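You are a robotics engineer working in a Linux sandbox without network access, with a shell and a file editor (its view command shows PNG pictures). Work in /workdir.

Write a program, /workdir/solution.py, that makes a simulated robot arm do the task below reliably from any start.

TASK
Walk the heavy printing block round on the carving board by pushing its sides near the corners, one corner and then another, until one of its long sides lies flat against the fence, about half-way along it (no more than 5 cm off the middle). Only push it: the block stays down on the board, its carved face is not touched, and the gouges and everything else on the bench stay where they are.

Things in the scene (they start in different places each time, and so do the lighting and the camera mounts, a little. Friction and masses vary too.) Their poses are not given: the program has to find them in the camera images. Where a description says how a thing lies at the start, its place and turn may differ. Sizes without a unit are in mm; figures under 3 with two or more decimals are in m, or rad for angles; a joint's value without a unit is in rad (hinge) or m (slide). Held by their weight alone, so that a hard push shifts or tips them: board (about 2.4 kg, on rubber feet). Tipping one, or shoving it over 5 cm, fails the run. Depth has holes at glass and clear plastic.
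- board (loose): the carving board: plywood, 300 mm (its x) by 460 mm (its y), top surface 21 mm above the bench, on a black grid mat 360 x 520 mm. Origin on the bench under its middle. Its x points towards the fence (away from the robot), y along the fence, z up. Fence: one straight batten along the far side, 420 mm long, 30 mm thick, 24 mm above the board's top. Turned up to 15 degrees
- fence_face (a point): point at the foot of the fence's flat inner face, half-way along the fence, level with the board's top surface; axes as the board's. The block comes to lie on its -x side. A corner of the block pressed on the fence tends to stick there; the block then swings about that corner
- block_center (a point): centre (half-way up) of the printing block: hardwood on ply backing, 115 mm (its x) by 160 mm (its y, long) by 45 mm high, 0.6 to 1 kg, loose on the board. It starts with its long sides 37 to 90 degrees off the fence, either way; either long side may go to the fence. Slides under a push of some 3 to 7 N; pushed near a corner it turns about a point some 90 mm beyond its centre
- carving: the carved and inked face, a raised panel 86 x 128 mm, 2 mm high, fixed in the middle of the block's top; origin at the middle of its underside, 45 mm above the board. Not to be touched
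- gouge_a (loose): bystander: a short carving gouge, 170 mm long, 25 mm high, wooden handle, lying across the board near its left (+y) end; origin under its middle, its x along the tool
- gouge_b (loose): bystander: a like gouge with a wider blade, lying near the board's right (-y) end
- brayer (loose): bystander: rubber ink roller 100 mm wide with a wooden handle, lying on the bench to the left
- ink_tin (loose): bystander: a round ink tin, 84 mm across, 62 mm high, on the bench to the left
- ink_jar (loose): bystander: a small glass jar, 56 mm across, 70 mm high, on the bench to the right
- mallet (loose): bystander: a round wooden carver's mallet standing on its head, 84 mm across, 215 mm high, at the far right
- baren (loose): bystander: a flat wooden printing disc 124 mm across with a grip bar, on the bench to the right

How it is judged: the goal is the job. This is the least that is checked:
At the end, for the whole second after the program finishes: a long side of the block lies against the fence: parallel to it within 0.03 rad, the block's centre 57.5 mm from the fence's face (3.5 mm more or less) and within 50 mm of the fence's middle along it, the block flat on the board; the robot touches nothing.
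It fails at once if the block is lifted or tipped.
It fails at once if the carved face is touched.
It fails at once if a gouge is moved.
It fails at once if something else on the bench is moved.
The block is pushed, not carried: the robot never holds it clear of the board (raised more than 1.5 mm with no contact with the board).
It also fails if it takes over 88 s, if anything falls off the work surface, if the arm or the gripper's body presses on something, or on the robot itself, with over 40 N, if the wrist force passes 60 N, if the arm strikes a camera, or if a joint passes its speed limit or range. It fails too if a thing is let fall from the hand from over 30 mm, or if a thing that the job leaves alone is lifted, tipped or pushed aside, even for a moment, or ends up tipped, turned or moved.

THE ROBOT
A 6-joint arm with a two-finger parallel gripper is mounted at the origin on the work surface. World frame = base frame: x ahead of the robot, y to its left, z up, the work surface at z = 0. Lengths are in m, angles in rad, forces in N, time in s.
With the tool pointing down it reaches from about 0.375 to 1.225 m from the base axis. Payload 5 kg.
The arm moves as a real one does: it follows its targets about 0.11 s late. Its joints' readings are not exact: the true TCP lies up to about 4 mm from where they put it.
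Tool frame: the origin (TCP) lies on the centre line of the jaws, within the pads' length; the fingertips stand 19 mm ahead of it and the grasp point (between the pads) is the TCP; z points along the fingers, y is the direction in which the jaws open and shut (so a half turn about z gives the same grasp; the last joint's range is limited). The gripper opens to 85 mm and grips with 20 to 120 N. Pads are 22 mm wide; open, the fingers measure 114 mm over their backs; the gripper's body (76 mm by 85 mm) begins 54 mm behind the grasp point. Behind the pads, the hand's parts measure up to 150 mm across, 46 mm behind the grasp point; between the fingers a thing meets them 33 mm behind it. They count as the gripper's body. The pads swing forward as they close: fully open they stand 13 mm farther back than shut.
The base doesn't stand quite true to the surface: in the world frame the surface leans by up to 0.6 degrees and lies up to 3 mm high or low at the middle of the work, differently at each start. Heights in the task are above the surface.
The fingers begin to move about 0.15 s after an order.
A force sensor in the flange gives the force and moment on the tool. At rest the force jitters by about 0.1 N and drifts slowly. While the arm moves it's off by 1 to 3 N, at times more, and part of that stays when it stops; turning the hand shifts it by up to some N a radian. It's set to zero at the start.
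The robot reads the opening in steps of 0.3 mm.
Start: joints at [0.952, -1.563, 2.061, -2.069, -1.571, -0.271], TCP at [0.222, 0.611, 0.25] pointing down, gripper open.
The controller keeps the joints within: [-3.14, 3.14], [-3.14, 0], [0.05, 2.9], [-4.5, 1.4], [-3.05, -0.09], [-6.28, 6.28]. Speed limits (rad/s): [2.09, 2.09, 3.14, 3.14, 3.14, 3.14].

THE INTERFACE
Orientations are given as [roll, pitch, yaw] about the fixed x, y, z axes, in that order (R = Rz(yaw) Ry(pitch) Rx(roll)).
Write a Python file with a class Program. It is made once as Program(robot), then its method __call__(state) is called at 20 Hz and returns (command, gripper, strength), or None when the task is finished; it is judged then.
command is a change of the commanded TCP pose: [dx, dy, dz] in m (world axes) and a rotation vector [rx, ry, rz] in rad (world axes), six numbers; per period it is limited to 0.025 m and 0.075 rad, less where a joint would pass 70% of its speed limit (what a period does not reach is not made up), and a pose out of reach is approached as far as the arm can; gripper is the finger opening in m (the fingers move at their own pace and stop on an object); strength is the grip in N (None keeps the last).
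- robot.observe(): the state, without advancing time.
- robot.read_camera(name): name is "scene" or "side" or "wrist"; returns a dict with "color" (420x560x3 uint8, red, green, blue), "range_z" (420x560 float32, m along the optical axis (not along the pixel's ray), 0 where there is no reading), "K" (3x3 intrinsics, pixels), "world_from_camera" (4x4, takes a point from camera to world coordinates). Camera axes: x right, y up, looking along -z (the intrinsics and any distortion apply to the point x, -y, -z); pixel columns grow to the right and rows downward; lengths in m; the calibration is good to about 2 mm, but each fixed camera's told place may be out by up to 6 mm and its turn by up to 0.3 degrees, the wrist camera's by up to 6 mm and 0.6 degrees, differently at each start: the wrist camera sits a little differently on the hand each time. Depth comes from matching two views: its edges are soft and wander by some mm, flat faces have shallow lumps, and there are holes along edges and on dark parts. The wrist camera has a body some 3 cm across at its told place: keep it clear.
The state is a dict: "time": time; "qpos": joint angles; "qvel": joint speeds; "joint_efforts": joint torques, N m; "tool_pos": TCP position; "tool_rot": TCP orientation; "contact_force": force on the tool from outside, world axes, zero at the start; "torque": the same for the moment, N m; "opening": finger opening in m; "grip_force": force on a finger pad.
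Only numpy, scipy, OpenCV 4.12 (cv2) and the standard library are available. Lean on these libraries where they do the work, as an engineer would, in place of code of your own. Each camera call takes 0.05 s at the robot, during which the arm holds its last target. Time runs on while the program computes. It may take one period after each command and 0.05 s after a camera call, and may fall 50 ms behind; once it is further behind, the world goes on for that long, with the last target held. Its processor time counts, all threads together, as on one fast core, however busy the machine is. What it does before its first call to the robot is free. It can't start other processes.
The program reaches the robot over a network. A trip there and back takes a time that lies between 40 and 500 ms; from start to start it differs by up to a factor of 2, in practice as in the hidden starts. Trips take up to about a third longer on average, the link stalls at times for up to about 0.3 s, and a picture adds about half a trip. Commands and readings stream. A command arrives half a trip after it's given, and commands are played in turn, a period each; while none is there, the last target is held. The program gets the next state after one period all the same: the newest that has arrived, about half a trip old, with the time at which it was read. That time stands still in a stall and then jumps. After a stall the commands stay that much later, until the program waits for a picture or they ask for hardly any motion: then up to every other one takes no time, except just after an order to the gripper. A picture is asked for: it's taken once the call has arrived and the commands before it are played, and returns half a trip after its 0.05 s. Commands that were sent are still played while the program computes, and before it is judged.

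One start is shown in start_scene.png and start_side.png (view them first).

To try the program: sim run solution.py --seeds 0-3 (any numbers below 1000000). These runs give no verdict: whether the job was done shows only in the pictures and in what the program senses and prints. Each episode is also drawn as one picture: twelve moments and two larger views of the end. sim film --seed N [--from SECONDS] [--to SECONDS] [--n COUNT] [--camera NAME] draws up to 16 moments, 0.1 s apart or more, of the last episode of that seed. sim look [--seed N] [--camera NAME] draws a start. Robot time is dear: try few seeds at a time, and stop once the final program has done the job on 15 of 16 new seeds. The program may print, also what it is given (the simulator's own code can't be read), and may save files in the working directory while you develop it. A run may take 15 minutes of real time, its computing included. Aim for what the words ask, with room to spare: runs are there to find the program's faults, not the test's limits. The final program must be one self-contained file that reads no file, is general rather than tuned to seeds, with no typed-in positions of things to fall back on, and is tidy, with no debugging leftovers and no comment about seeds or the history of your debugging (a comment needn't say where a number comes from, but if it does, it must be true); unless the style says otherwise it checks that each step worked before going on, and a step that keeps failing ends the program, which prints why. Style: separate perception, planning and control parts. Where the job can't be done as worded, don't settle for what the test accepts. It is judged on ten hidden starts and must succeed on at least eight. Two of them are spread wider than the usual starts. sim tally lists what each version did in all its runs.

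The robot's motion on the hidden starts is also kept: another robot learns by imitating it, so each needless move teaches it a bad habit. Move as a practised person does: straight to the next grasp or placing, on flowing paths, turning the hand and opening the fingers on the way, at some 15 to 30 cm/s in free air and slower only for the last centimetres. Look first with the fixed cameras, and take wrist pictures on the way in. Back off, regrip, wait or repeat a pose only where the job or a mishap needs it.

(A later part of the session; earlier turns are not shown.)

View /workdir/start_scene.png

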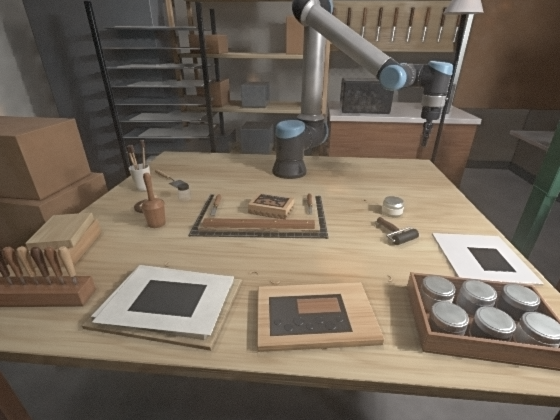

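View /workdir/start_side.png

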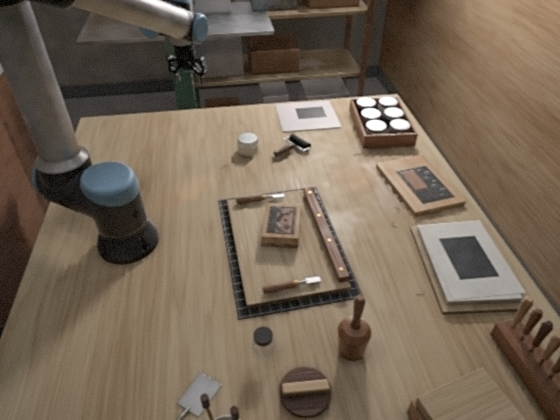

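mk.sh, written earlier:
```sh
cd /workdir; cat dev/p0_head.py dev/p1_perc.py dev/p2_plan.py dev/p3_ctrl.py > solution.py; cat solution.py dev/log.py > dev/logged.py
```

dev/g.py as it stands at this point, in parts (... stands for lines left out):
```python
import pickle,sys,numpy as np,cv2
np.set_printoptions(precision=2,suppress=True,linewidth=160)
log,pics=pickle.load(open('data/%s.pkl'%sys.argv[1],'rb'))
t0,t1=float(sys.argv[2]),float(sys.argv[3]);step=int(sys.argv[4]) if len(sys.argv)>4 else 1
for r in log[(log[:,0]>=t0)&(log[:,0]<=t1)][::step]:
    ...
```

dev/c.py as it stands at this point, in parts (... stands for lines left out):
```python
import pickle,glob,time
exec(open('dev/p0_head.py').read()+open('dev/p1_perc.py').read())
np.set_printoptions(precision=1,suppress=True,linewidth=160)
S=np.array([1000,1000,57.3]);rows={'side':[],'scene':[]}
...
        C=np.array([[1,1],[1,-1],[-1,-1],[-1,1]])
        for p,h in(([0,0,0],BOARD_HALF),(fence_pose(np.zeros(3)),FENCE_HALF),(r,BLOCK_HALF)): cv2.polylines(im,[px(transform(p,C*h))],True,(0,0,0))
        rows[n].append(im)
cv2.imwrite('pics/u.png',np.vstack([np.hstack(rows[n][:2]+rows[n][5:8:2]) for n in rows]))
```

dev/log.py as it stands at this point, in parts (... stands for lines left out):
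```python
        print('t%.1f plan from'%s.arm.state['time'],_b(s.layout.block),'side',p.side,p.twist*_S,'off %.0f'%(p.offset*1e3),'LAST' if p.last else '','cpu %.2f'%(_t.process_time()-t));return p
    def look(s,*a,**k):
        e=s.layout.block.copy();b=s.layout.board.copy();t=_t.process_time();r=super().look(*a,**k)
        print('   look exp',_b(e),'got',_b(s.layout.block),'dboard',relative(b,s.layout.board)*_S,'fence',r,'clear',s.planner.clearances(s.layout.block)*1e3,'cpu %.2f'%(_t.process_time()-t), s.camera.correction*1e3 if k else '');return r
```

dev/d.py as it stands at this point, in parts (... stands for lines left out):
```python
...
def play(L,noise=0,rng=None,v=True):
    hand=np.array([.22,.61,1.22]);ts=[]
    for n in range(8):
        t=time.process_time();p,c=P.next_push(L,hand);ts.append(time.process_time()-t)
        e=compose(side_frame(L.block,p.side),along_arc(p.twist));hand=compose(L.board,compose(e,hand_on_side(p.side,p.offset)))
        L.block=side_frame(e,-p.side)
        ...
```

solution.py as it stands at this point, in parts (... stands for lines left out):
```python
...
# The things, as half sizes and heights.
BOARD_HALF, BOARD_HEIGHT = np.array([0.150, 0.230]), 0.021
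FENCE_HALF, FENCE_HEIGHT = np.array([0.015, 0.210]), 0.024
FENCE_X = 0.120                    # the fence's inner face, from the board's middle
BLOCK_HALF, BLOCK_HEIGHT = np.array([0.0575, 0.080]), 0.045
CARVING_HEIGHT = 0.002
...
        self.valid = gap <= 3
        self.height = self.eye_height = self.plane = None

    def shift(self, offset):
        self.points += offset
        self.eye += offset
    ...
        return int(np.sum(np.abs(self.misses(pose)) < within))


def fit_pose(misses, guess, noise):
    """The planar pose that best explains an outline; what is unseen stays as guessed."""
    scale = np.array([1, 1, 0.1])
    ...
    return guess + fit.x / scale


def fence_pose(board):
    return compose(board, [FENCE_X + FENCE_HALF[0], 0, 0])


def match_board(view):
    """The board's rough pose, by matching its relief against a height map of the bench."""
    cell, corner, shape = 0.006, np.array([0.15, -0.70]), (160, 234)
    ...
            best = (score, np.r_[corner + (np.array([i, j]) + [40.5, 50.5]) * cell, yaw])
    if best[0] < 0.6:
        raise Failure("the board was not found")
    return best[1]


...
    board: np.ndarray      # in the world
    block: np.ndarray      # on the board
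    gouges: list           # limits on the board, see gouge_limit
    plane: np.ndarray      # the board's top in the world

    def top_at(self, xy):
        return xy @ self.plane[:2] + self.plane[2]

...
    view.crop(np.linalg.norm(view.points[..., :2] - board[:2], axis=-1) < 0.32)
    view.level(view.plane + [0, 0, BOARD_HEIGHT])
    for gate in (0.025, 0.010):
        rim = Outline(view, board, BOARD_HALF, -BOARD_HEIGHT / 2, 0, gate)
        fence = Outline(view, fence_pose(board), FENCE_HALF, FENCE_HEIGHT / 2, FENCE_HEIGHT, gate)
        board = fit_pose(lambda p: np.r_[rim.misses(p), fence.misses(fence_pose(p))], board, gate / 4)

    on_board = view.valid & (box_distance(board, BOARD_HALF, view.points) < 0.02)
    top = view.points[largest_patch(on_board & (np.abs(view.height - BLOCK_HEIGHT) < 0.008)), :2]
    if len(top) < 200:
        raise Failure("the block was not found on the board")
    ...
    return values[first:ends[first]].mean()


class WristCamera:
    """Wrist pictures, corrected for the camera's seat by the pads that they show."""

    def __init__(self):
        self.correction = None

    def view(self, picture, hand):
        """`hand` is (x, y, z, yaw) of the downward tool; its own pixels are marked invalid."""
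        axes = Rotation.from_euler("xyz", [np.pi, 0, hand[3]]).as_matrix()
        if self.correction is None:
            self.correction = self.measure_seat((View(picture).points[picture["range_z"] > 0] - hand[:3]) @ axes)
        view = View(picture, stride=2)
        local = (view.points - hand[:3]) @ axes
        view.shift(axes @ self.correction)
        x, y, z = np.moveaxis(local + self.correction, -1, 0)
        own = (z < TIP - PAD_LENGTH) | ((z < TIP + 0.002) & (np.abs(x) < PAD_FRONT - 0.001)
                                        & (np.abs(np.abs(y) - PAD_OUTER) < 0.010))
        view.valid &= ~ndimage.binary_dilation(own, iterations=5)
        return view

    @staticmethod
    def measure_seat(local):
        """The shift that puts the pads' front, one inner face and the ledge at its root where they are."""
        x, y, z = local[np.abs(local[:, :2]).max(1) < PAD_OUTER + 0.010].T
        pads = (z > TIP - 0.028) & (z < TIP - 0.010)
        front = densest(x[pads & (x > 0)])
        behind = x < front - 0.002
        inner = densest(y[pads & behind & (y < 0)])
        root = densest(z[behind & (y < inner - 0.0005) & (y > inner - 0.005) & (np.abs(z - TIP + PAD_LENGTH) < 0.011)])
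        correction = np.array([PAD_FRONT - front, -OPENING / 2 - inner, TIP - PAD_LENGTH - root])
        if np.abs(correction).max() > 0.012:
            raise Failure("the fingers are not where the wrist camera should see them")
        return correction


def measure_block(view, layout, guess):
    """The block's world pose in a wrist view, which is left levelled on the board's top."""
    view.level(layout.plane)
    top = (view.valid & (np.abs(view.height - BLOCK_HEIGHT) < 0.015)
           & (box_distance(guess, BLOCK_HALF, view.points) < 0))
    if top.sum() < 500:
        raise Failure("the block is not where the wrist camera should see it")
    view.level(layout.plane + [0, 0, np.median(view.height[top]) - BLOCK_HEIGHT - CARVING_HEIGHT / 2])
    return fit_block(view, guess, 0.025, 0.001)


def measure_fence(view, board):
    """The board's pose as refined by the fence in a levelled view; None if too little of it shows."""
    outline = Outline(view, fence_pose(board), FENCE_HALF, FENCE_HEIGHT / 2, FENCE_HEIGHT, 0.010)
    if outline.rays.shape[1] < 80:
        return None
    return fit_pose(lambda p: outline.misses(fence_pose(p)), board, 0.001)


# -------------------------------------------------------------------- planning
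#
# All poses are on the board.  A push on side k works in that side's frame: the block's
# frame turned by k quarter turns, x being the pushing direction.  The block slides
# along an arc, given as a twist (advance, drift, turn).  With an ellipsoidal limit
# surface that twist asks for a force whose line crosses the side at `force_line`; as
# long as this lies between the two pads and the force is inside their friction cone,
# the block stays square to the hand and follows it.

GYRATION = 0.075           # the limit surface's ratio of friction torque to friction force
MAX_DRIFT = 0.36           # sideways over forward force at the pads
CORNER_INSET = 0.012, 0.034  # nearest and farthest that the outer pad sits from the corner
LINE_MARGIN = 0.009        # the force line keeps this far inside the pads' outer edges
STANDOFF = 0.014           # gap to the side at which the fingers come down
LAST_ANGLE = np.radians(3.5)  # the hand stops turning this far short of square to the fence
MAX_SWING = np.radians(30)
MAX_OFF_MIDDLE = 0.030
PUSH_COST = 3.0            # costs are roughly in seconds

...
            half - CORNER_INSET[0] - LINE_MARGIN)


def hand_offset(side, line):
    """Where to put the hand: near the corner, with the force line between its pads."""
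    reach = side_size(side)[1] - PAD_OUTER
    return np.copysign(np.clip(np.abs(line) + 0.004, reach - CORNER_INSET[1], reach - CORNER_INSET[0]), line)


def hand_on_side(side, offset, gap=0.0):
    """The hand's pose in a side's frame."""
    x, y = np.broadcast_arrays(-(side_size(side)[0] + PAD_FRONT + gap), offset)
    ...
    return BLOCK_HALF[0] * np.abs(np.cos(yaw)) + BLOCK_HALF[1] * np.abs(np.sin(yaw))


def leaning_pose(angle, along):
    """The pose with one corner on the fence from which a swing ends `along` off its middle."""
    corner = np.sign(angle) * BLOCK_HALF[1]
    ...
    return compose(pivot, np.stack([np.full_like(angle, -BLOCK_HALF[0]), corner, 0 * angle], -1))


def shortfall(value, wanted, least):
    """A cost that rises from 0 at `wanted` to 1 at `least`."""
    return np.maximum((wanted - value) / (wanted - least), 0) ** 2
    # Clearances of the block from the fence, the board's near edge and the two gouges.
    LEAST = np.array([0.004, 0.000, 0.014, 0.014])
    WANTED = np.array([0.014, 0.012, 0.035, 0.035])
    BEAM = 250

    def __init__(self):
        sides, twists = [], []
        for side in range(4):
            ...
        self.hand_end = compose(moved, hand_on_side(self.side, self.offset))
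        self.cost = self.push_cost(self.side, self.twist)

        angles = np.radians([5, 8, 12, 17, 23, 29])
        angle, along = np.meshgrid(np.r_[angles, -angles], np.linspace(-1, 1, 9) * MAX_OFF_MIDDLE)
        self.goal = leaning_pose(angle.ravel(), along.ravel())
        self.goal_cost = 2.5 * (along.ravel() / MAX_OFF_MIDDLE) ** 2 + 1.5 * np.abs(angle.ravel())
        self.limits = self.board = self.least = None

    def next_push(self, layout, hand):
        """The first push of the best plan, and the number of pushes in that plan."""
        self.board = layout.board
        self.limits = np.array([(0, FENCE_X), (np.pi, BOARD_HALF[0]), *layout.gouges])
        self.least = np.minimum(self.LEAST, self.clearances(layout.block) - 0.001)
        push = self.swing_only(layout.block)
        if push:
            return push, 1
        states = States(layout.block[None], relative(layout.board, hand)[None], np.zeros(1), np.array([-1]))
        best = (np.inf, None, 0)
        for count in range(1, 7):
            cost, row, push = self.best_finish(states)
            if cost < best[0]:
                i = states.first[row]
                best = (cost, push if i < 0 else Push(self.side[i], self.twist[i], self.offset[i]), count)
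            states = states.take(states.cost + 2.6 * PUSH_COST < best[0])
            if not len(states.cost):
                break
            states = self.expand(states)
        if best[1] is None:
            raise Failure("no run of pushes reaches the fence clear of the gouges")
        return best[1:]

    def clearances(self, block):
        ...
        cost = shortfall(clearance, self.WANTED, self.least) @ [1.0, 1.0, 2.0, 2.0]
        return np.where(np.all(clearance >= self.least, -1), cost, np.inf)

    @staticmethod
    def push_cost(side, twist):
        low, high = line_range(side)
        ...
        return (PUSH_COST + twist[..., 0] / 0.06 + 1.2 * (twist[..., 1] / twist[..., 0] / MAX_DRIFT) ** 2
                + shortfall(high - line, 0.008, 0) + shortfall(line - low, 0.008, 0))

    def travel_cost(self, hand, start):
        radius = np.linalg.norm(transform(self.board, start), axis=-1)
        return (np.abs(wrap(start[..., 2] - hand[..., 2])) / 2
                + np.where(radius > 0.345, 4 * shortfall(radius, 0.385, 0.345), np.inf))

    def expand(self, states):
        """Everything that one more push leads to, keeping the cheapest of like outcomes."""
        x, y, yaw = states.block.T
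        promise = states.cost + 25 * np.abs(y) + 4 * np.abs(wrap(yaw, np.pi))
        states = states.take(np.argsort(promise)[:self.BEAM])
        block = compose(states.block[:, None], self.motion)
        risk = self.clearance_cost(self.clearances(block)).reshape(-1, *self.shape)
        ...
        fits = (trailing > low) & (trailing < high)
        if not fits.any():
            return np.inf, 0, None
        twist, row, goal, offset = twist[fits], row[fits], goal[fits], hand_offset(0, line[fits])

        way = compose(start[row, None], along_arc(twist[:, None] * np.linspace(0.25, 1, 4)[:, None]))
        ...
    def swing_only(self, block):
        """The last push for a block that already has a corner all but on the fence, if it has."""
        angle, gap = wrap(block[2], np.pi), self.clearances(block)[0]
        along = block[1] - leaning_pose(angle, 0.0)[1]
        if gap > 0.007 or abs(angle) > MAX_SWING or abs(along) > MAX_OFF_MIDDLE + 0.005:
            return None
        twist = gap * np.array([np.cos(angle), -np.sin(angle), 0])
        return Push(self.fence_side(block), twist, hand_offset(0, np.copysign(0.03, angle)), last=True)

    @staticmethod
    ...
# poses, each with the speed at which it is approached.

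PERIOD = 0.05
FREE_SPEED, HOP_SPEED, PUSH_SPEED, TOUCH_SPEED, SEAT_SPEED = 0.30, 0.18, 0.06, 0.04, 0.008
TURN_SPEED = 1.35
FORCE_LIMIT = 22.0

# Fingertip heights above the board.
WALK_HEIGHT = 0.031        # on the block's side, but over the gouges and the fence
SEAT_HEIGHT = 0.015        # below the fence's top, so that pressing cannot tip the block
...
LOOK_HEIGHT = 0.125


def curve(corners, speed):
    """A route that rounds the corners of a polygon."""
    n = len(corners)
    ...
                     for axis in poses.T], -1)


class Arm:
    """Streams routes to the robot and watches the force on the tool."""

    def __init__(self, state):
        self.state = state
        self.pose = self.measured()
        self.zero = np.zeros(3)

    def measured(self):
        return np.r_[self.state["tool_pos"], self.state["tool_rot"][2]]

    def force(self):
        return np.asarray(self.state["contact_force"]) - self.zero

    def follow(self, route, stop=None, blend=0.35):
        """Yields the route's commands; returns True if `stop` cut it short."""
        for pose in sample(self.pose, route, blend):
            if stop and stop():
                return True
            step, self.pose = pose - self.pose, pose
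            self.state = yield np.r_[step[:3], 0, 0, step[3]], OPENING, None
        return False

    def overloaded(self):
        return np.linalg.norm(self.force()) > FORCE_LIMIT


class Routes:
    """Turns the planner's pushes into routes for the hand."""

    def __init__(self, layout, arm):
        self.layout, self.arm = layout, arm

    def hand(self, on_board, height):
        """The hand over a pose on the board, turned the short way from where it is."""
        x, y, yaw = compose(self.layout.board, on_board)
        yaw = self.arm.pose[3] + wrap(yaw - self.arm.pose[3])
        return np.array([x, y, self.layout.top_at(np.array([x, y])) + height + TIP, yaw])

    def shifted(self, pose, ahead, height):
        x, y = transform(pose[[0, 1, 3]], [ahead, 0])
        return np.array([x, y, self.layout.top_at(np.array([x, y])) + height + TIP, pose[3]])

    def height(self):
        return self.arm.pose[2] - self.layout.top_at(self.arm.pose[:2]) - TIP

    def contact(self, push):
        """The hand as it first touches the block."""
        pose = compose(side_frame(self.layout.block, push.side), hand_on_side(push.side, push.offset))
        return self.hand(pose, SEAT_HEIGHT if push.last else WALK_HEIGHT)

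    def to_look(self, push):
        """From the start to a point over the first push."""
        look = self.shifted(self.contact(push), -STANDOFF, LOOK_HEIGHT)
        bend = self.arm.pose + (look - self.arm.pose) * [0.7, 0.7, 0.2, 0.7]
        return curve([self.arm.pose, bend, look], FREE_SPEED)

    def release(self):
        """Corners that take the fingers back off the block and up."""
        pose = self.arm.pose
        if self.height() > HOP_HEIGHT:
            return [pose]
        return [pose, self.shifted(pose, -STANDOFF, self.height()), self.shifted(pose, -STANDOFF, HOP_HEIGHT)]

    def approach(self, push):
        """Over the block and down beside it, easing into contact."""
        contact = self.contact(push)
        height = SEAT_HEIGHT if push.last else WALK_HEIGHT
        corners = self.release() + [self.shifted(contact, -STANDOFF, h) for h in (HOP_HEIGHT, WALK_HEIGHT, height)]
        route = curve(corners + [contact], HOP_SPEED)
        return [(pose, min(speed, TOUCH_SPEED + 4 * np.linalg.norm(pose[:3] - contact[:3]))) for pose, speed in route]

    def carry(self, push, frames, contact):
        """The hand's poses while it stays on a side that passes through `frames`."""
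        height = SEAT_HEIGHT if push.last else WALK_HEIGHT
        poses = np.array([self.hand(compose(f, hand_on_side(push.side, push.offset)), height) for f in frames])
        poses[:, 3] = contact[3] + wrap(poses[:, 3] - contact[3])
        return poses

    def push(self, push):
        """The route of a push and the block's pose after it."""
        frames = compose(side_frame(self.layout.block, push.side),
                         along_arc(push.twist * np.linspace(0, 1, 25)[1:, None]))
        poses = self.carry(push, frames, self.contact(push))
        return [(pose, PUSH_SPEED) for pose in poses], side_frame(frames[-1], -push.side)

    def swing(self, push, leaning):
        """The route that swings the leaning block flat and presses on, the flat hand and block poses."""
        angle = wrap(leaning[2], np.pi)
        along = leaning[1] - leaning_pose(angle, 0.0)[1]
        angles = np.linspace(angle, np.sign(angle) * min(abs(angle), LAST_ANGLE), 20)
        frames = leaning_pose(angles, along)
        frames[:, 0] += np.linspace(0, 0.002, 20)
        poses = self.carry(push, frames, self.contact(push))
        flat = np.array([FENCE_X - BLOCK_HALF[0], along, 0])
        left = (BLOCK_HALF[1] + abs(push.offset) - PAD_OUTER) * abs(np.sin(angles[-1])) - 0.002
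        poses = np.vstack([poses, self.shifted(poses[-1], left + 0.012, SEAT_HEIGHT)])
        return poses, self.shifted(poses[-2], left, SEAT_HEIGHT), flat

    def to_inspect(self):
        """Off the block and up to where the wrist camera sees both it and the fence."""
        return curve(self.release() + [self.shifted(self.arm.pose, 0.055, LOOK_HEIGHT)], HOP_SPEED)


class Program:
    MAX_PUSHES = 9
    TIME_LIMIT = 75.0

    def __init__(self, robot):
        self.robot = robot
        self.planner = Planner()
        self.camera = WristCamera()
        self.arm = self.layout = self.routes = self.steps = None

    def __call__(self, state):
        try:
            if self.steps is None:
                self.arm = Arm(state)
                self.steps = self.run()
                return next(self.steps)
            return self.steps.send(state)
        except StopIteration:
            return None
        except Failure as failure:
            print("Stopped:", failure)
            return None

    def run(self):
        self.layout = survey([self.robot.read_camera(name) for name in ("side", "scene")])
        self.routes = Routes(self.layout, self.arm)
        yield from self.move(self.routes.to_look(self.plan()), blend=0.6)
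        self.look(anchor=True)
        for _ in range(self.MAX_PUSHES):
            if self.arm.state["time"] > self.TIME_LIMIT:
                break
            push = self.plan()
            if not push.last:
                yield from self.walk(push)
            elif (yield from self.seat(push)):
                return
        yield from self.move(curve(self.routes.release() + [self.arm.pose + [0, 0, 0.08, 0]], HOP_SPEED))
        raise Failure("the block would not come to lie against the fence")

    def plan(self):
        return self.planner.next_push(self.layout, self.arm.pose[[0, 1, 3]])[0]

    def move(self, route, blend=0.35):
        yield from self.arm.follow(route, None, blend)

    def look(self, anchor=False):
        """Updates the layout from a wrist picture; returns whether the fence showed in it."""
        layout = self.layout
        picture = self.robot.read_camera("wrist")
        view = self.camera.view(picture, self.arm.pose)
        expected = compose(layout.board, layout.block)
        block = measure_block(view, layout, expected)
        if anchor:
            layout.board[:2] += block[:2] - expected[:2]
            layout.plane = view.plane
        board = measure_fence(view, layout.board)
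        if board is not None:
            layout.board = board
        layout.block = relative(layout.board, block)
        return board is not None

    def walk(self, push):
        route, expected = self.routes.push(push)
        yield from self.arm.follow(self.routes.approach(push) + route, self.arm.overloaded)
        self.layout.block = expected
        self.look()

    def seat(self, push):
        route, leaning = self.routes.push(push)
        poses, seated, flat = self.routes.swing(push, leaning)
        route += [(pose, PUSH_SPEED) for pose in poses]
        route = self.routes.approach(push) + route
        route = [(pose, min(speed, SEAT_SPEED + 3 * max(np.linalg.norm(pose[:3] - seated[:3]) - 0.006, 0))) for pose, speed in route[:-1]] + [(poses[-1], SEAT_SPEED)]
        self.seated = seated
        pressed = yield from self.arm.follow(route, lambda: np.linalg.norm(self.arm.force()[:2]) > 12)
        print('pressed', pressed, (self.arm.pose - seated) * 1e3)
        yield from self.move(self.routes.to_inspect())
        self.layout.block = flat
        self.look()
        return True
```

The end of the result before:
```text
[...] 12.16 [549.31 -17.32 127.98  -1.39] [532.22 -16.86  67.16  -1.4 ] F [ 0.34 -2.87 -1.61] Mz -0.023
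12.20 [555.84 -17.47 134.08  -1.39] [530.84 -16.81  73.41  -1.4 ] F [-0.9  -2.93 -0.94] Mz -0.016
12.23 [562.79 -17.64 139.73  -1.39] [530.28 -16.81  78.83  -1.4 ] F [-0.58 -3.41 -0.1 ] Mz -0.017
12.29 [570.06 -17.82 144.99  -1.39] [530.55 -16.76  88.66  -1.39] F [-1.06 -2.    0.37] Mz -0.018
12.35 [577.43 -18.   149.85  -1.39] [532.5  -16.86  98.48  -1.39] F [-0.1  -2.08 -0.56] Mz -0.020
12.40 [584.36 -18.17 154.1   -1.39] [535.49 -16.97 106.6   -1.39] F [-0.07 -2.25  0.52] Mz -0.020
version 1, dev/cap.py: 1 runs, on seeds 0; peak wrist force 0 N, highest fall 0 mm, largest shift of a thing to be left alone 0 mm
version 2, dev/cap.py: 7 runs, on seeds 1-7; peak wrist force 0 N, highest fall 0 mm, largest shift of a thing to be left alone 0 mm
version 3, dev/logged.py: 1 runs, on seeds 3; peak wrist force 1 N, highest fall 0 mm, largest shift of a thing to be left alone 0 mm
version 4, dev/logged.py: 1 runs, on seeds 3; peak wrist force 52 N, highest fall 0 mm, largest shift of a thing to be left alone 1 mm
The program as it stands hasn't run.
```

```bash
cd /workdir; cat solution.py > dev/over.py; cat >> dev/over.py <<'E'

def _run(self):
    self.layout = survey([self.robot.read_camera(name) for name in ("side", "scene")])
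    self.routes = Routes(self.layout, self.arm)
    p=self.routes.hand(np.array([0.06,0,0]),0.27)
    yield from self.move(curve([self.arm.pose,(self.arm.pose+p)/2,p],0.4),blend=.6)
    yield from self.move([(p,.1)])
    self.robot.read_camera('wrist')
Program.run=_run
E
cat dev/log.py >> dev/over.py; sim run dev/over.py --seeds 5-6
```

```text
seed 5: ran (5.33 s, 0.35 s of it while the program computed)
  peaks (forces smoothed over 0.04 s; joint_speed as a share of its limit): {'wrist_N': 2.64, 'joint_speed': 0.4}
  printed:
    run_342948 t 3.6833
seed 6: ran (5.05 s, 0.53 s of it while the program computed)
  peaks (forces smoothed over 0.04 s; joint_speed as a share of its limit): {'wrist_N': 1.73, 'joint_speed': 0.35}
  printed:
    run_367791 t 3.45
seed 5 drawn, picture: /workdir/pics/film_12_5.png
seed 6 drawn, picture: /workdir/pics/film_12_6.png
2 run
```

```bash
cd /workdir; cat > dev/h.py <<'E'
import pickle,glob,time,sys
exec(open('solution.py').read())
np.set_printoptions(precision=2,suppress=True,linewidth=160)
S=np.array([1000,1000,57.3]);ims=[]
for name in sys.argv[1:]:
    log,pics=pickle.load(open('data/%s.pkl'%name,'rb'))
    n,w,hand,L,o=pics[2];L=Layout(**L)
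    C=WristCamera();v=C.view(w,hand);k=measure_block(v,L,compose(L.board,L.block))
    on=v.valid&(abs(v.height)<.006)&(box_distance(L.board,BOARD_HALF,v.points)<-.02)
    pl=fit_plane(v.points[on]);print('plane',pl*1e3,v.plane*1e3,'corr',C.correction*1e3, 'dz',np.median(v.height[on])*1e3);v.level(pl)
    b=L.board.copy()
    for g in(.02,.005):
        o=Outline(v,b,BOARD_HALF,-.0105,0,g);b=fit_pose(o.misses,b,.001)
    f=fence_pose(b)
    for g in(.01,.004):
        o2=Outline(v,f,FENCE_HALF,.012,.024,g);f=fit_pose(o2.misses,f,.001)
    print('board',relative(L.board,b)*S,'fence',relative(b,f)*S,'block',relative(b,k)*S,L.block*S,np.median(o.misses(b))*1e3,np.median(o2.misses(f))*1e3)
    X,Y=np.meshgrid(np.arange(-.2,.2,.0006),np.arange(.26,-.26,-.0006))
    P=transform(b,np.stack([X,Y],-1));P=np.dstack([P,P@pl[:2]+pl[2]+.012])
    T=w['world_from_camera'];K=w['K'];Q=(P-v.eye)@T[:3,:3]
    im=cv2.remap(w['color'],(K[0,0]*Q[...,0]/-Q[...,2]+K[0,2]).astype('f'),(K[1,1]*Q[...,1]/Q[...,2]+K[1,2]).astype('f'),1)[...,::-1].copy()
    def px(p): return np.c_[(p[:,0]+.2)/.0006,(.26-p[:,1])/.0006].astype(int)
    for lv,c in((-.0105,(255,0,0)),(.012,(0,255,0)),(.034,(0,0,255))):
        for p in px(transform(invert(b),v.eye[:2]+v.outline(lv)*(v.eye_height-lv))): cv2.circle(im,tuple(map(int,p)),0,c,-1)
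    Cn=np.array([[1,1],[1,-1],[-1,-1],[-1,1]])
    cv2.polylines(im,[px(Cn*BOARD_HALF)],True,(255,255,255))
    for a,d in L.gouges: cv2.polylines(im,[px(transform([0,0,a],np.array([[d,-.15],[d,.15]])))],False,(0,255,255))
    ims.append(im)
cv2.imwrite('pics/u.png',np.hstack(ims))
E
python3 dev/h.py run_342948 run_367791
```

View /workdir/pics/u.png

```text
plane [-3.95 13.85 23.34] [-1.46  8.8  21.53] corr [-3.64 -1.72 -2.03] dz 0.1139908186358965
board [ 2.65  5.99 -0.71] fence [132.49  -0.63  -0.01] block [-37.01 -14.4   70.64] [-33.9  -14.94  71.73] -0.05538432070581467 -0.18109426310481888
plane [-16.98   8.72  32.36] [-4.86  1.71 26.28] corr [ 0.64 -2.12  5.15] dz -0.15374457156845134
board [-3.31  8.   -0.08] fence [133.44   0.86   0.02] block [-29.61 -41.82 165.87] [-30.21 -44.06 167.77] 0.2114996561371485 -0.44840060536357684
```

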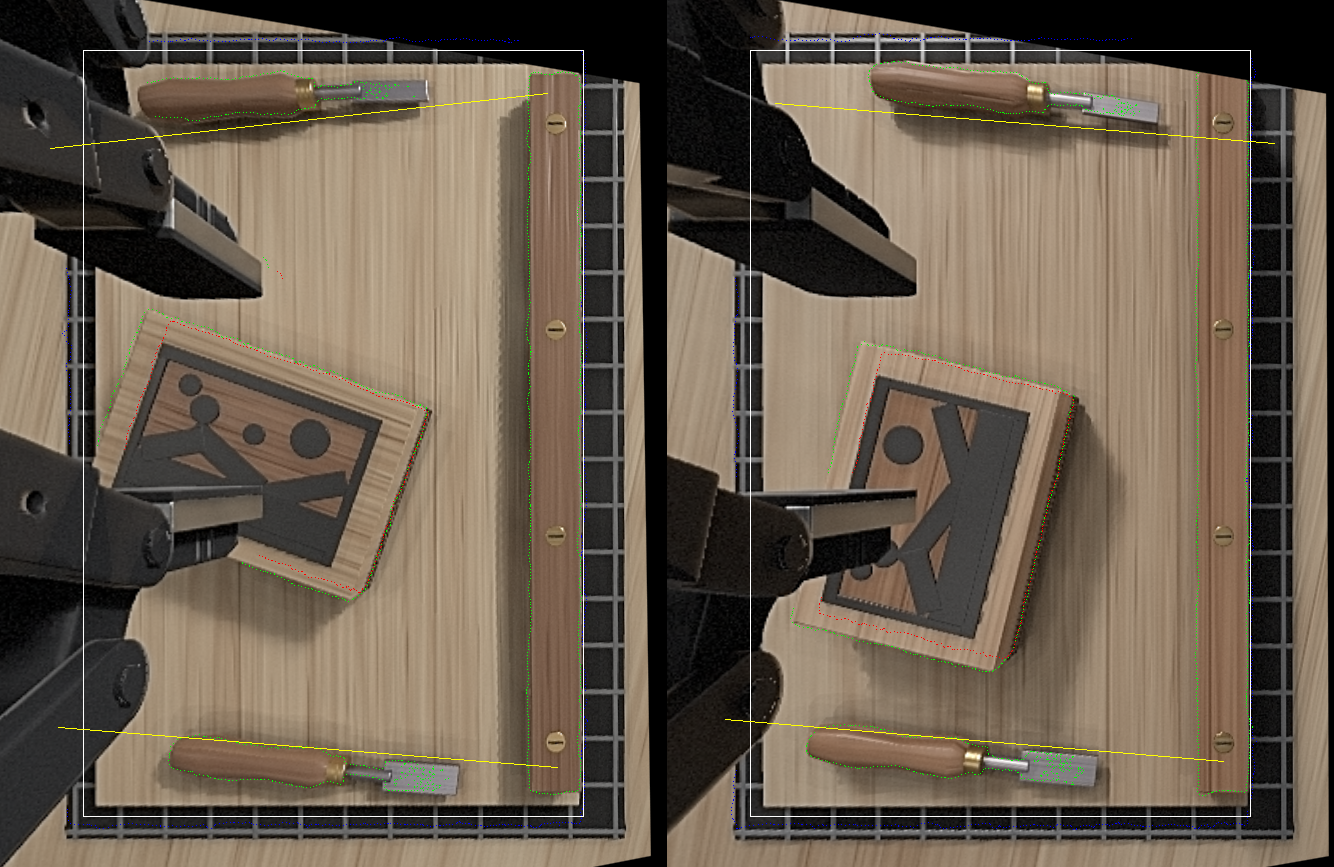

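```bash
cd /workdir; python3 - <<'E'
def sub(s,a,b,new):
    i=s.index(a);j=s.index(b,i) if b else len(s);return s[:i]+new+s[j:]
s=open('dev/p0_head.py').read()
s=s.replace("FENCE_X = 0.120 ","FENCE_X = 0.118 ")
open('dev/p0_head.py','w').write(s)

s=open('dev/p1_perc.py').read()
s=sub(s,'    def shift(self','    def crop','''    def move(self, rotation, centre, offset):
        self.points = (self.points - centre) @ rotation.T + centre + offset
        self.eye = (self.eye - centre) @ rotation.T + centre + offset

''')
s=sub(s,'def fit_pose','def fence_pose','''def fit_pose(misses, guess, noise, trust=(0.2, 0.2, 0.02)):
    """The planar pose that best explains an outline; what is unseen stays as guessed."""
    def residuals(pose):
        miss = misses(pose) / noise
        return np.r_[np.sign(miss) * np.sqrt(np.log1p(miss ** 2)), (pose - guess) * trust / noise]

    return least_squares(residuals, guess, x_scale=[0.01, 0.01, 0.1], ftol=1e-4, max_nfev=25).x


''')
s=sub(s,'def match_board','def match_board','''class BoardEdges:
    """The outlines of the board's rim and of its fence in a view levelled on the board's top."""

    def __init__(self, view, board, gate):
        self.rim = Outline(view, board, BOARD_HALF, -BOARD_HEIGHT / 2, 0, gate)
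        self.fence = Outline(view, fence_pose(board), FENCE_HALF, FENCE_HEIGHT / 2, FENCE_HEIGHT, gate)
        self.rim.rays = self.rim.rays[:, transform(invert(board), self.rim.rays[-1])[:, 0] < FENCE_X - 0.01]

    def misses(self, board):
        return np.r_[self.rim.misses(board), self.fence.misses(fence_pose(board))]

    def lengthwise(self, board):
        """How many rays confirm edges that run along the fence, and so tell where it is."""
        rays = np.vstack([self.rim.rays[-1], self.fence.rays[-1]])
        return np.sum((np.abs(transform(invert(board), rays)[:, 1]) < 0.2) & (np.abs(self.misses(board)) < 0.002))


''')
s=sub(s,'        rim = Outline(view, board, BOARD_HALF, -BOARD_HEIGHT / 2, 0, gate)\n        fence','\n    on_board =','''        board = fit_pose(BoardEdges(view, board, gate).misses, board, gate / 4)
''')
s=sub(s,'class WristCamera','    @staticmethod\n    def measure_seat','''class WristCamera:
    """Keeps the layout up to date from wrist pictures.

    The camera's seat on the hand is found in the first picture: its shift from the
    pads, its tilt from the board's top.
    """

    def __init__(self):
        self.shift = self.tilt = None
        self.edges = []

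    def update(self, layout, picture, hand):
        """`hand` is (x, y, z, yaw) of the downward tool when the picture was taken."""
        first = self.shift is None
        axes = Rotation.from_euler("xyz", [np.pi, 0, hand[3]]).as_matrix()
        if first:
            self.shift = self.measure_seat((View(picture).points[picture["range_z"] > 0] - hand[:3]) @ axes)
        view = View(picture, stride=2)
        view.move(np.eye(3), 0, axes @ self.shift)
        view.valid &= ~self.own_pixels((view.points - hand[:3]) @ axes)
        if first:
            self.tilt = axes.T @ self.measure_tilt(view, layout)
        view.move(Rotation.from_rotvec(axes @ self.tilt).as_matrix(), hand[:3], 0)

        expected = compose(layout.board, layout.block)
        view.level(layout.plane + [0, 0, self.height_error(view, layout, expected)])
        block = fit_block(view, expected, 0.025, 0.001)
        if first:                                  # take out the fixed cameras' offset
            layout.board[:2] += block[:2] - expected[:2]
            layout.plane = view.plane

        view.valid &= ~ndimage.binary_dilation(view.height > 0.034, iterations=3)
        self.edges.append(BoardEdges(view, layout.board, 0.009))
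        layout.board = fit_pose(lambda pose: np.concatenate([edges.misses(pose) for edges in self.edges]),
                                layout.board, 0.001, trust=(0.7, 0.7, 0.4))
        layout.block = relative(layout.board, block)
        layout.fence_seen = sum(edges.lengthwise(layout.board) for edges in self.edges) >= 50

    def forget_board(self):
        self.edges = []

    @staticmethod
    def own_pixels(local):
        x, y, z = np.moveaxis(local, -1, 0)
        pads = (z < TIP + 0.002) & (np.abs(x) < PAD_FRONT - 0.001) & (np.abs(np.abs(y) - PAD_OUTER) < 0.010)
        return ndimage.binary_dilation(pads | (z < TIP - PAD_LENGTH), iterations=5)

    @staticmethod
    def board_top(view, layout):
        view.level(layout.plane)
        return (view.valid & (np.abs(view.height) < 0.014)
                & (box_distance(layout.board, BOARD_HALF, view.points) < -0.02))

    def measure_tilt(self, view, layout):
        """The rotation vector that gives the board's top the slope that the fixed cameras saw."""
        excess = fit_plane(view.points[self.board_top(view, layout)]) - layout.plane
        return np.array([-excess[1], excess[0], 0])

    def height_error(self, view, layout, block):
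        board = self.board_top(view, layout)
        if board.sum() > 3000:
            return np.median(view.height[board])
        top = (view.valid & (np.abs(view.height - BLOCK_HEIGHT) < 0.015)
               & (box_distance(block, BLOCK_HALF, view.points) < 0))
        if top.sum() < 500:
            raise Failure("the block is not where the wrist camera should see it")
        return np.median(view.height[top]) - BLOCK_HEIGHT - CARVING_HEIGHT / 2

''')
s=sub(s,'def measure_block',None,'')
s=s.replace("    plane: np.ndarray      # the board's top in the world\n","    plane: np.ndarray      # the board's top in the world\n    fence_seen: bool = False   # whether the wrist camera has fixed the fence's place\n")
open('dev/p1_perc.py','w').write(s)

s=open('dev/p2_plan.py').read()
s=sub(s,'LAST_ANGLE =','MAX_OFF_MIDDLE','''SWING_ANGLES = np.radians([6, 8, 10, 13])   # turn that may be left when a corner meets the fence
SWING_GAP = 0.0015         # the last arc ends with that corner this far from the fence
''')
s=s.replace("MAX_OFF_MIDDLE = 0.030","MAX_OFF_MIDDLE = 0.028")
s=sub(s,'def hand_offset','def hand_on_side','''def hand_offset(side, line, outward=0.004):
    """Where to put the hand: near the corner, with the force line between its pads."""
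    reach = side_size(side)[1] - PAD_OUTER
    return np.copysign(np.clip(np.abs(line) + outward, reach - CORNER_INSET[1], reach - CORNER_INSET[0]), line)


''')
s=sub(s,'def leaning_pose','def shortfall','''def swing_drift(angle):
    """How far along the fence the centre moves as the block swings flat; its corner slips a little."""
    return (BLOCK_HALF[1] * np.sign(angle) * (1 - np.cos(angle)) - 0.4 * BLOCK_HALF[0] * np.sin(angle))


''')
s=sub(s,'        angles = np.radians([5,','        self.limits = self.board','''        grid = np.meshgrid(np.r_[SWING_ANGLES, -SWING_ANGLES], np.linspace(-1, 1, 15) * MAX_OFF_MIDDLE)
        angle, along = (axis.ravel() for axis in grid)
        self.goal = np.c_[FENCE_X - SWING_GAP - extent(angle), along - swing_drift(angle), angle]
        self.goal_cost = 2.5 * (along / MAX_OFF_MIDDLE) ** 2 + 4 * np.abs(np.abs(angle) - SWING_ANGLES[1])
''')
s=s.replace("hand_offset(0, line[fits])","hand_offset(0, line[fits], 0.010)")
s=s.replace("along = block[1] - leaning_pose(angle, 0.0)[1]","along = block[1] + swing_drift(angle)")
s=s.replace("if gap > 0.007 or abs(angle) > MAX_SWING or abs(along) > MAX_OFF_MIDDLE + 0.005:","if gap > 0.007 or abs(angle) > SWING_ANGLES[-1] + 0.07 or abs(along) > MAX_OFF_MIDDLE + 0.005:")
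s=s.replace("twist = gap * np.array","twist = max(gap - SWING_GAP, 0) * np.array")
s=s.replace("np.copysign(0.03, angle)","np.copysign(0.04, angle)")
s=sub(s,'    def travel_cost','    def expand','''    def travel_cost(self, hand, start):
        """For turning the hand, and for setting it down close to the robot's base or over a gouge."""
        radius = np.linalg.norm(transform(self.board, start), axis=-1)
        normal, offset = self.limits[2:].T
        room = (offset - start[:, :1] * np.cos(normal) - start[:, 1:2] * np.sin(normal)
                - (PAD_OUTER + 0.008) * np.abs(np.sin(start[:, 2:] - normal))).min(1) - PAD_FRONT
        return (np.abs(wrap(start[:, 2] - hand[:, 2])) / 2 + np.minimum(shortfall(room, 0.010, 0), 1.5)
                + np.where(radius > 0.345, 4 * shortfall(radius, 0.385, 0.345), np.inf))

''')
open('dev/p2_plan.py','w').write(s)

s=open('dev/p3_ctrl.py').read()
s=sub(s,'FREE_SPEED, HOP','# Fingertip heights','''FREE_SPEED, HOP_SPEED, PUSH_SPEED, TOUCH_SPEED = 0.30, 0.20, 0.06, 0.04
TURN_SPEED = 1.35
CREEP_SPEED = 0.0013       # the fence is stiff and the force is read late, so the last bit is slow
CREEP_TRAVEL = 0.009
SEATED_RISE = 4.0          # rise in force that shows the block to be flat on the fence
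FORCE_LIMIT = 20.0
HAND_LEAD = np.radians(0.8)  # past square to the fence, so that the pad at the corner does the swinging

''')
s=sub(s,'class Arm','class Routes','''class Arm:
    """Streams routes to the robot and watches the force on the tool."""

    def __init__(self, state):
        self.state = state
        self.pose = self.measured(state)
        self.readings = []

    @staticmethod
    def measured(state):
        return np.r_[state["tool_pos"], state["tool_rot"][2]]

    def step_to(self, pose):
        step, self.pose = pose - self.pose, pose
        self.state = yield np.r_[step[:3], 0, 0, step[3]], OPENING, None
        self.readings = self.readings[-15:] + [np.array(self.state["contact_force"])]

    def overloaded(self):
        return np.linalg.norm(self.state["contact_force"]) > FORCE_LIMIT

    def follow(self, route, blend=0.35, guarded=True):
        """Yields the route's commands; returns False if too much force cut it short."""
        for pose in sample(self.pose, route, blend):
            if guarded and self.overloaded():
                return False
            yield from self.step_to(pose)
        return True

    def press(self):
        """Creeps ahead until the force rises; returns whether it did."""
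        ahead = np.array([np.cos(self.pose[3]), np.sin(self.pose[3]), 0, 0])
        steps, seen = CREEP_TRAVEL / (CREEP_SPEED * PERIOD), None
        while steps > 0:
            rise = self.readings[-1] - np.median(self.readings[:-5], 0)
            if self.overloaded() or (np.linalg.norm(rise) > SEATED_RISE and rise @ ahead[:3] < -SEATED_RISE / 2):
                return True
            fresh, seen = self.state["time"] != seen, self.state["time"]
            steps -= 1 if fresh else 0.1
            yield from self.step_to(self.pose + fresh * CREEP_SPEED * PERIOD * ahead)
        return False

    def settle(self, state):
        """The hand's pose at rest, which replaces the target if the arm did not reach that."""
        pose = self.measured(state)
        pose[3] = self.pose[3] + wrap(pose[3] - self.pose[3])
        if np.linalg.norm((pose - self.pose) * [1, 1, 1, 0.2]) > 0.003:
            self.pose = pose
        return pose


''')
s=sub(s,'class Routes',None,'''class Routes:
    """Turns the planner's pushes into routes for the hand."""

    def __init__(self, layout, arm):
        self.layout, self.arm = layout, arm

    def at(self, xy, yaw, height):
        return np.r_[xy, self.layout.top_at(xy) + height + TIP, yaw]

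    def shifted(self, pose, ahead, height):
        return self.at(transform(pose[[0, 1, 3]], [ahead, 0]), pose[3], height)

    def over_board(self, pose, height, near_yaw):
        x, y, yaw = compose(self.layout.board, pose)
        return self.at(np.array([x, y]), near_yaw + wrap(yaw - near_yaw), height)

    def contact(self, push):
        """The hand as it first touches the block, turned the short way unless that winds the wrist up."""
        pose = compose(side_frame(self.layout.block, push.side), hand_on_side(push.side, push.offset))
        return self.over_board(pose, push_height(push), np.clip(self.arm.pose[3], -1.5, 1.5))

    def to_look(self, push):
        """From the start to a point over the first push, bowed away from the robot's base."""
        look = self.shifted(self.contact(push), -STANDOFF, LOOK_HEIGHT)
        bend = self.arm.pose + (look - self.arm.pose) * [0.6, 0.6, 0.3, 0.6]
        bend[:2] *= max(1, 0.48 / np.linalg.norm(bend[:2]))
        return curve([self.arm.pose, bend, look], FREE_SPEED)

    def release(self):
        """Corners that take the fingers back off the block and up."""
        pose = self.arm.pose
        height = pose[2] - self.layout.top_at(pose[:2]) - TIP
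        if height > HOP_HEIGHT:
            return [pose]
        return [pose, self.shifted(pose, -STANDOFF, height), self.shifted(pose, -STANDOFF, HOP_HEIGHT)]

    def approach(self, contact, height):
        """Over the block and down beside it, easing into contact."""
        down = [self.shifted(contact, -STANDOFF, h) for h in sorted({HOP_HEIGHT, WALK_HEIGHT, height}, reverse=True)]
        return [(pose, min(speed, TOUCH_SPEED + 4 * np.linalg.norm(pose[:3] - contact[:3])))
                for pose, speed in curve(self.release() + down + [contact], HOP_SPEED)]

    def push(self, push):
        """The route to and through a push, and the block's pose after it."""
        contact, height = self.contact(push), push_height(push)
        frames = compose(side_frame(self.layout.block, push.side),
                         along_arc(push.twist * np.linspace(0, 1, 25)[1:, None]))
        hands = compose(frames, hand_on_side(push.side, push.offset))
        route = self.approach(contact, height) + [(self.over_board(h, height, contact[3]), PUSH_SPEED) for h in hands]
        block = side_frame(frames[-1], -push.side)
        if push.last:
            route += self.swing(hands[-1], np.sign(push.offset), route[-1][0][3])
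            block = np.array([FENCE_X - BLOCK_HALF[0], block[1] + swing_drift(wrap(block[2], np.pi)), 0])
        return route, block

    def swing(self, hand, corner, near_yaw):
        """Drives the pad by the trailing corner straight at the fence, slowing to just short of flat."""
        pad = np.array([PAD_FRONT, corner * PAD_OUTER, 0])
        x, y, yaw = compose(hand, pad)
        end = FENCE_X - 2 * BLOCK_HALF[0] - (0.0012 if self.layout.fence_seen else 0.005)
        travel = max(end - x, 0)
        route = []
        for share in np.linspace(0, 1, 41)[1:]:
            turn = np.interp(share, [0, 0.7], [wrap(yaw), -corner * HAND_LEAD])
            pose = compose([x + share * travel, y, turn], invert(pad))
            speed = min(PUSH_SPEED, 4 * CREEP_SPEED + 5 * (1 - share) * travel)
            route.append((self.over_board(pose, SEAT_HEIGHT, near_yaw), speed))
        return route

    def to_inspect(self):
        """Off the block and up to where the wrist camera sees both it and the fence."""
        return curve(self.release() + [self.shifted(self.arm.pose, 0.055, LOOK_HEIGHT)], HOP_SPEED)

    def clear(self):
        """Off the block and straight up."""
        corners = self.release()
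        return curve(corners + [corners[-1] + [0, 0, rise, 0] for rise in (0.005, 0.01)], HOP_SPEED)


class Program:
    """Look, push, check and plan again, until the block lies against the fence."""

    MAX_PUSHES = 9
    MAX_MISHAPS = 3
    LATEST_START = 75.0

    def __init__(self, robot):
        self.robot = robot
        self.planner = Planner()
        self.camera = WristCamera()
        self.arm = self.layout = self.routes = self.steps = None
        self.mishaps = 0

    def __call__(self, state):
        try:
            if self.steps is None:
                self.arm = Arm(state)
                self.steps = self.run()
                return next(self.steps)
            return self.steps.send(state)
        except StopIteration:
            return None

    def run(self):
        try:
            yield from self.do_job()
        except Failure as failure:
            print("Stopped:", failure)
            if self.routes:
                yield from self.arm.follow(self.routes.clear(), guarded=False)

    def do_job(self):
        self.layout = survey([self.robot.read_camera(name) for name in ("side", "scene")])
        self.routes = Routes(self.layout, self.arm)
        if not (yield from self.arm.follow(self.routes.to_look(self.plan()), blend=0.6)):
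            raise Failure("the hand met something on its way to the board")
        self.look()
        for _ in range(self.MAX_PUSHES):
            if self.arm.state["time"] > self.LATEST_START:
                raise Failure("time ran out")
            push = self.plan()
            if not push.last:
                yield from self.walk(push)
            elif (yield from self.seat(push)):
                return
        raise Failure("too many pushes without the block reaching the fence")

    def plan(self):
        return self.planner.next_push(self.layout, self.arm.pose[[0, 1, 3]])

    def look(self):
        picture = self.robot.read_camera("wrist")
        self.camera.update(self.layout, picture, self.arm.settle(self.robot.observe()))

    def mishap(self, what):
        self.mishaps += 1
        if self.mishaps >= self.MAX_MISHAPS:
            raise Failure(what)
        print("Trying again:", what)

    def push(self, push):
        """Makes a push and leaves the block's expected pose in the layout; False if it was blocked."""
        route, expected = self.routes.push(push)
        done = yield from self.arm.follow(route)
        if done:
            self.layout.block = expected
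        else:
            self.layout.block = self.routes.block_at_hand(push)
        return done

    def walk(self, push):
        """One push that moves the block on, checked with the wrist camera."""
        done = yield from self.push(push)
        expected = self.layout.block
        if not done:
            yield from self.arm.follow(self.routes.to_inspect(), guarded=False)
            self.camera.forget_board()
        self.look()
        error = self.layout.block - expected
        if not done:
            self.mishap("a push met too much resistance")
        elif np.linalg.norm(error[:2]) > 0.015 or abs(error[2]) > 0.15:
            self.mishap("the block did not follow the push")

    def seat(self, push):
        """The last push; returns whether the block is then seen to lie as asked."""
        if (yield from self.push(push)):
            yield from self.arm.press()
        yield from self.arm.follow(self.routes.to_inspect(), guarded=False)
        self.camera.forget_board()
        self.look()
        x, along, yaw = self.layout.block
        gap, angle = FENCE_X - BLOCK_HALF[0] - x, wrap(yaw, np.pi)
        report = f"{gap * 1e3:.1f} mm from the fence, {angle:.3f} rad off it, {along * 1e3:.0f} mm off its middle"
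        if self.layout.fence_seen and abs(gap) < 0.002 and abs(angle) < 0.015 and abs(along) < 0.042:
            print("Done: the block lies", report)
            return True
        self.mishap("the block lies " + report)
        return False
''')
s=s.replace('''    def swing(self, hand, corner''','''    def block_at_hand(self, push):
        """Where the block should be if a push was broken off with the hand where it is now."""
        hand = relative(self.layout.board, self.arm.measured(self.arm.state)[[0, 1, 3]])
        if self.arm.state["tool_pos"][2] - self.layout.top_at(self.arm.pose[:2]) - TIP > push_height(push) + 0.005:
            return self.layout.block
        return side_frame(compose(hand, invert(hand_on_side(push.side, push.offset))), -push.side)

    def swing(self, hand, corner''')
s=s.replace('''def curve(corners''','''def push_height(push):
    return SEAT_HEIGHT if push.last else WALK_HEIGHT


def curve(corners''')
open('dev/p3_ctrl.py','w').write(s)
s=open('dev/p2_plan.py').read()
s=s.replace('"""The first push of the best plan, and the number of pushes in that plan."""','"""The first push of the best plan."""').replace("return push, 1\n","return push\n").replace("best = (np.inf, None, 0)","best_cost, best = np.inf, None").replace("for count in range(1, 7):","for _ in range(self.MAX_DEPTH):").replace("if cost < best[0]:","if cost < best_cost:").replace("best = (cost, push if i < 0 else Push(self.side[i], self.twist[i], self.offset[i]), count)","best_cost, best = cost, push if i < 0 else Push(self.side[i], self.twist[i], self.offset[i])").replace("< best[0])","< best_cost)").replace("if best[1] is None","if best is None").replace("return best[1:]","return best").replace("    BEAM = 250\n","    BEAM = 250\n    MAX_DEPTH = 6\n")
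open('dev/p2_plan.py','w').write(s)
s=open('dev/log.py').read()
s=s.replace("'fence',r,","'fence',s.layout.fence_seen,").replace("s.camera.correction*1e3 if k else ''","(s.camera.shift*1e3,s.camera.tilt*1e3) if len(s.robot.pics)==3 else ''")
s+='''
_press=Arm.press
def _p(s):
    p=s.pose.copy();t=s.state['time'];f=np.array(s.state['contact_force']);r=yield from _press(s)
    a=np.array([np.cos(p[3]),np.sin(p[3])])
    print('   press',r,'t %.1f+%.1f'%(t,s.state['time']-t),'cmd %.1f meas %.1f'%((s.pose-p)[:2]@a*1e3,(s.state['tool_pos'][:2]-p[:2])@a*1e3),'F0',f,'F',s.state['contact_force']);return r
Arm.press=_p
'''
open('dev/log.py','w').write(s)
s=open('dev/d.py').read()
s=s.replace("p,c=P.next_push(L,hand)","c='';p=P.next_push(L,hand)")
open('dev/d.py','w').write(s)
E
sh dev/mk.sh
cat > dev/mc.py <<'E'
import sys;sys.path.insert(0,'dev')
from d import *
import collections
rng=np.random.default_rng(0);res=collections.Counter();T=[]
for k in range(int(sys.argv[1])):
    while 1:
        L=Layout(np.array([rng.uniform(.48,.62),rng.uniform(-.1,.1),rng.uniform(-.3,.3)]),np.array([rng.uniform(-.05,.03),rng.uniform(-.1,.1),rng.uniform(-1.57,1.57)]),[(np.pi/2+rng.uniform(-.1,.1),rng.uniform(.175,.192)),(-np.pi/2+rng.uniform(-.1,.1),rng.uniform(.175,.192))],np.zeros(3))
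        P.limits=np.array([(0, FENCE_X), (np.pi, BOARD_HALF[0]), *L.gouges])
        if P.clearances(L.block).min()>.004: break
    b=L.block.copy()
    try: n,ts=play(L,.7,rng,False);T+=ts
    except Failure as e: n='fail'
    if n=='fail' or n>4: print(n,L.board*S,b*S,L.block*S)
    res[n]+=1
print(res,np.percentile(T,[50,90,99,100])*1e3)
E
export OMP_NUM_THREADS=1 OPENBLAS_NUM_THREADS=1; python3 dev/d.py; python3 dev/mc.py 400
cat > dev/replay.py <<'E'
import pickle,glob,time,sys
exec(open('solution.py').read())
np.set_printoptions(precision=1,suppress=True,linewidth=160)
S=np.array([1000,1000,57.3])
for name in sys.argv[1:]:
    log,pics=pickle.load(open('data/%s.pkl'%name,'rb'));C=WristCamera();L=survey([pics[0][1],pics[1][1]])
    for i,(n,w,hand,L0,o) in enumerate(pics[2:]):
        if i: L.block=relative(L.board,compose(L0['board'],L0['block']))
        if i and i==len(pics)-3: C.forget_board()
        b=L.board.copy();C.update(L,w,hand);print(name,relative(b,L.board)*S,L.block*S,L.fence_seen,C.edges[-1].lengthwise(L.board),C.tilt*1e3,L.plane*1e3)
E
python3 dev/replay.py run_329463 run_342948 run_367791
```

```text
[547.8 -25.  -13.8] [ -1.7 -49.7 138.6] [ 86.  189.9 -92.3 191.9] 3.39
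     side 3 [60.  -8.4 27.3] off -19 -> [ 33.4  -1.  -14.1] [  9.4 108.1  99.7 102.2] 0.01s
     side 2 [15.1  1.5  6.1] off -41 -> [48.4 -2.4 -8. ] [  1.5 130.4 105.1 106.1] 0.00s
[580.5 -62.4  -1.3] [ 13.6 -17.  178.1] [ 93.5 187.6 -86.1 191.7] 1.33
     side 2 [36.8  9.6 -4.1] off -19 -> [ 51. -10.  -6.] [  1.5 135.4 112.3  89.6] 0.00s
[549.7  12.8   2.5] [-12.8   9.1 127.7] [ 93.7 175.9 -81.9 179.4] 1.22
     side 2 [67.4 -0.7 39.3] off -41 -> [ 42.5 -27.1 -13. ] [  1.5 118.5 112.6  51.2] 0.02s
[600.2  48.  -11.8] [-33.9  13.   45.7] [ 83.8 181.  -87.9 184.3] 0.88
     side 0 [ 76.5 -21.9 -32.7] off 41 -> [42.5 31.1 13. ] [  1.5 118.5  51.1 124.4] 0.02s
[587.9 -67.8 -11.6] [-24.7 -48.7  41. ] [ 91.4 182.4 -90.  180.8] 0.46
     side 0 [ 87.3  12.7 -33. ] off 39 -> [48.4 -1.6  8. ] [  1.5 130.4  99.1  92. ] 0.00s
[519.7 -76.9  12.9] [-35.  -14.4  71.1] [ 96.6 188.8 -95.3 189.7] 0.58
     side 0 [ 72.  -10.1  47. ] off -41 -> [-30.8  56.2 -62. ] [ 51.1  21.6  46.6 150.8] 0.10s
     side 2 [102.2  -2.7  54. ] off -41 -> [48.4 -2.4 -8. ] [  1.5 130.4 104.8 109.2] 0.00s
[560.4  88.8  11.3] [-26.2 -41.3 165.5] [ 86.3 187.3 -95.2 184. ] 0.38
     side 2 [71.1 25.3  6.5] off -39 -> [ 48.4 -30.4  -8. ] [  1.5 130.4 130.5  75.3] 0.01s
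[498.9  20.4  -8. ] [ 9.9 57.1  8.8] [ 89.3 182.4 -87.7 185.6] 0.34
     side 3 [60.   8.4  5.2] off -19 -> [30.   0.  14.1] [ 12.7 104.8  90.   94.4] 0.01s
     side 0 [18.5 -1.2 -6.1] off 41 -> [48.4  2.4  8. ] [  1.5 130.4  91.6 100.8] 0.00s
Counter({2: 249, 1: 145, 3: 5, 4: 1}) [   1.    18.5 1065.8 6624.1]
run_329463 [-2.7  2.8  0.2] [-11.3   8.3 126.9] True 228 [-15.3   0.8   0. ] [11.  -0.4 12.5]
run_329463 [ 0. -0.  0.] [ 15.3  31.6 143. ] True 24 [-15.3   0.8   0. ] [11.  -0.4 12.5]
run_329463 [-0.9 -0.4  0.2] [61.3  6.7 -0.2] True 403 [-15.3   0.8   0. ] [11.  -0.4 12.5]
run_342948 [ 1.2  4.1 -0.7] [-36.5 -14.2  70.6] True 571 [-5.4  2.2  0. ] [-1.5  8.8 21.6]
run_367791 [-1.6  5.4 -0. ] [-30.1 -41.6 165.9] True 589 [-9.1 10.3  0. ] [-4.9  1.7 25.8]
```

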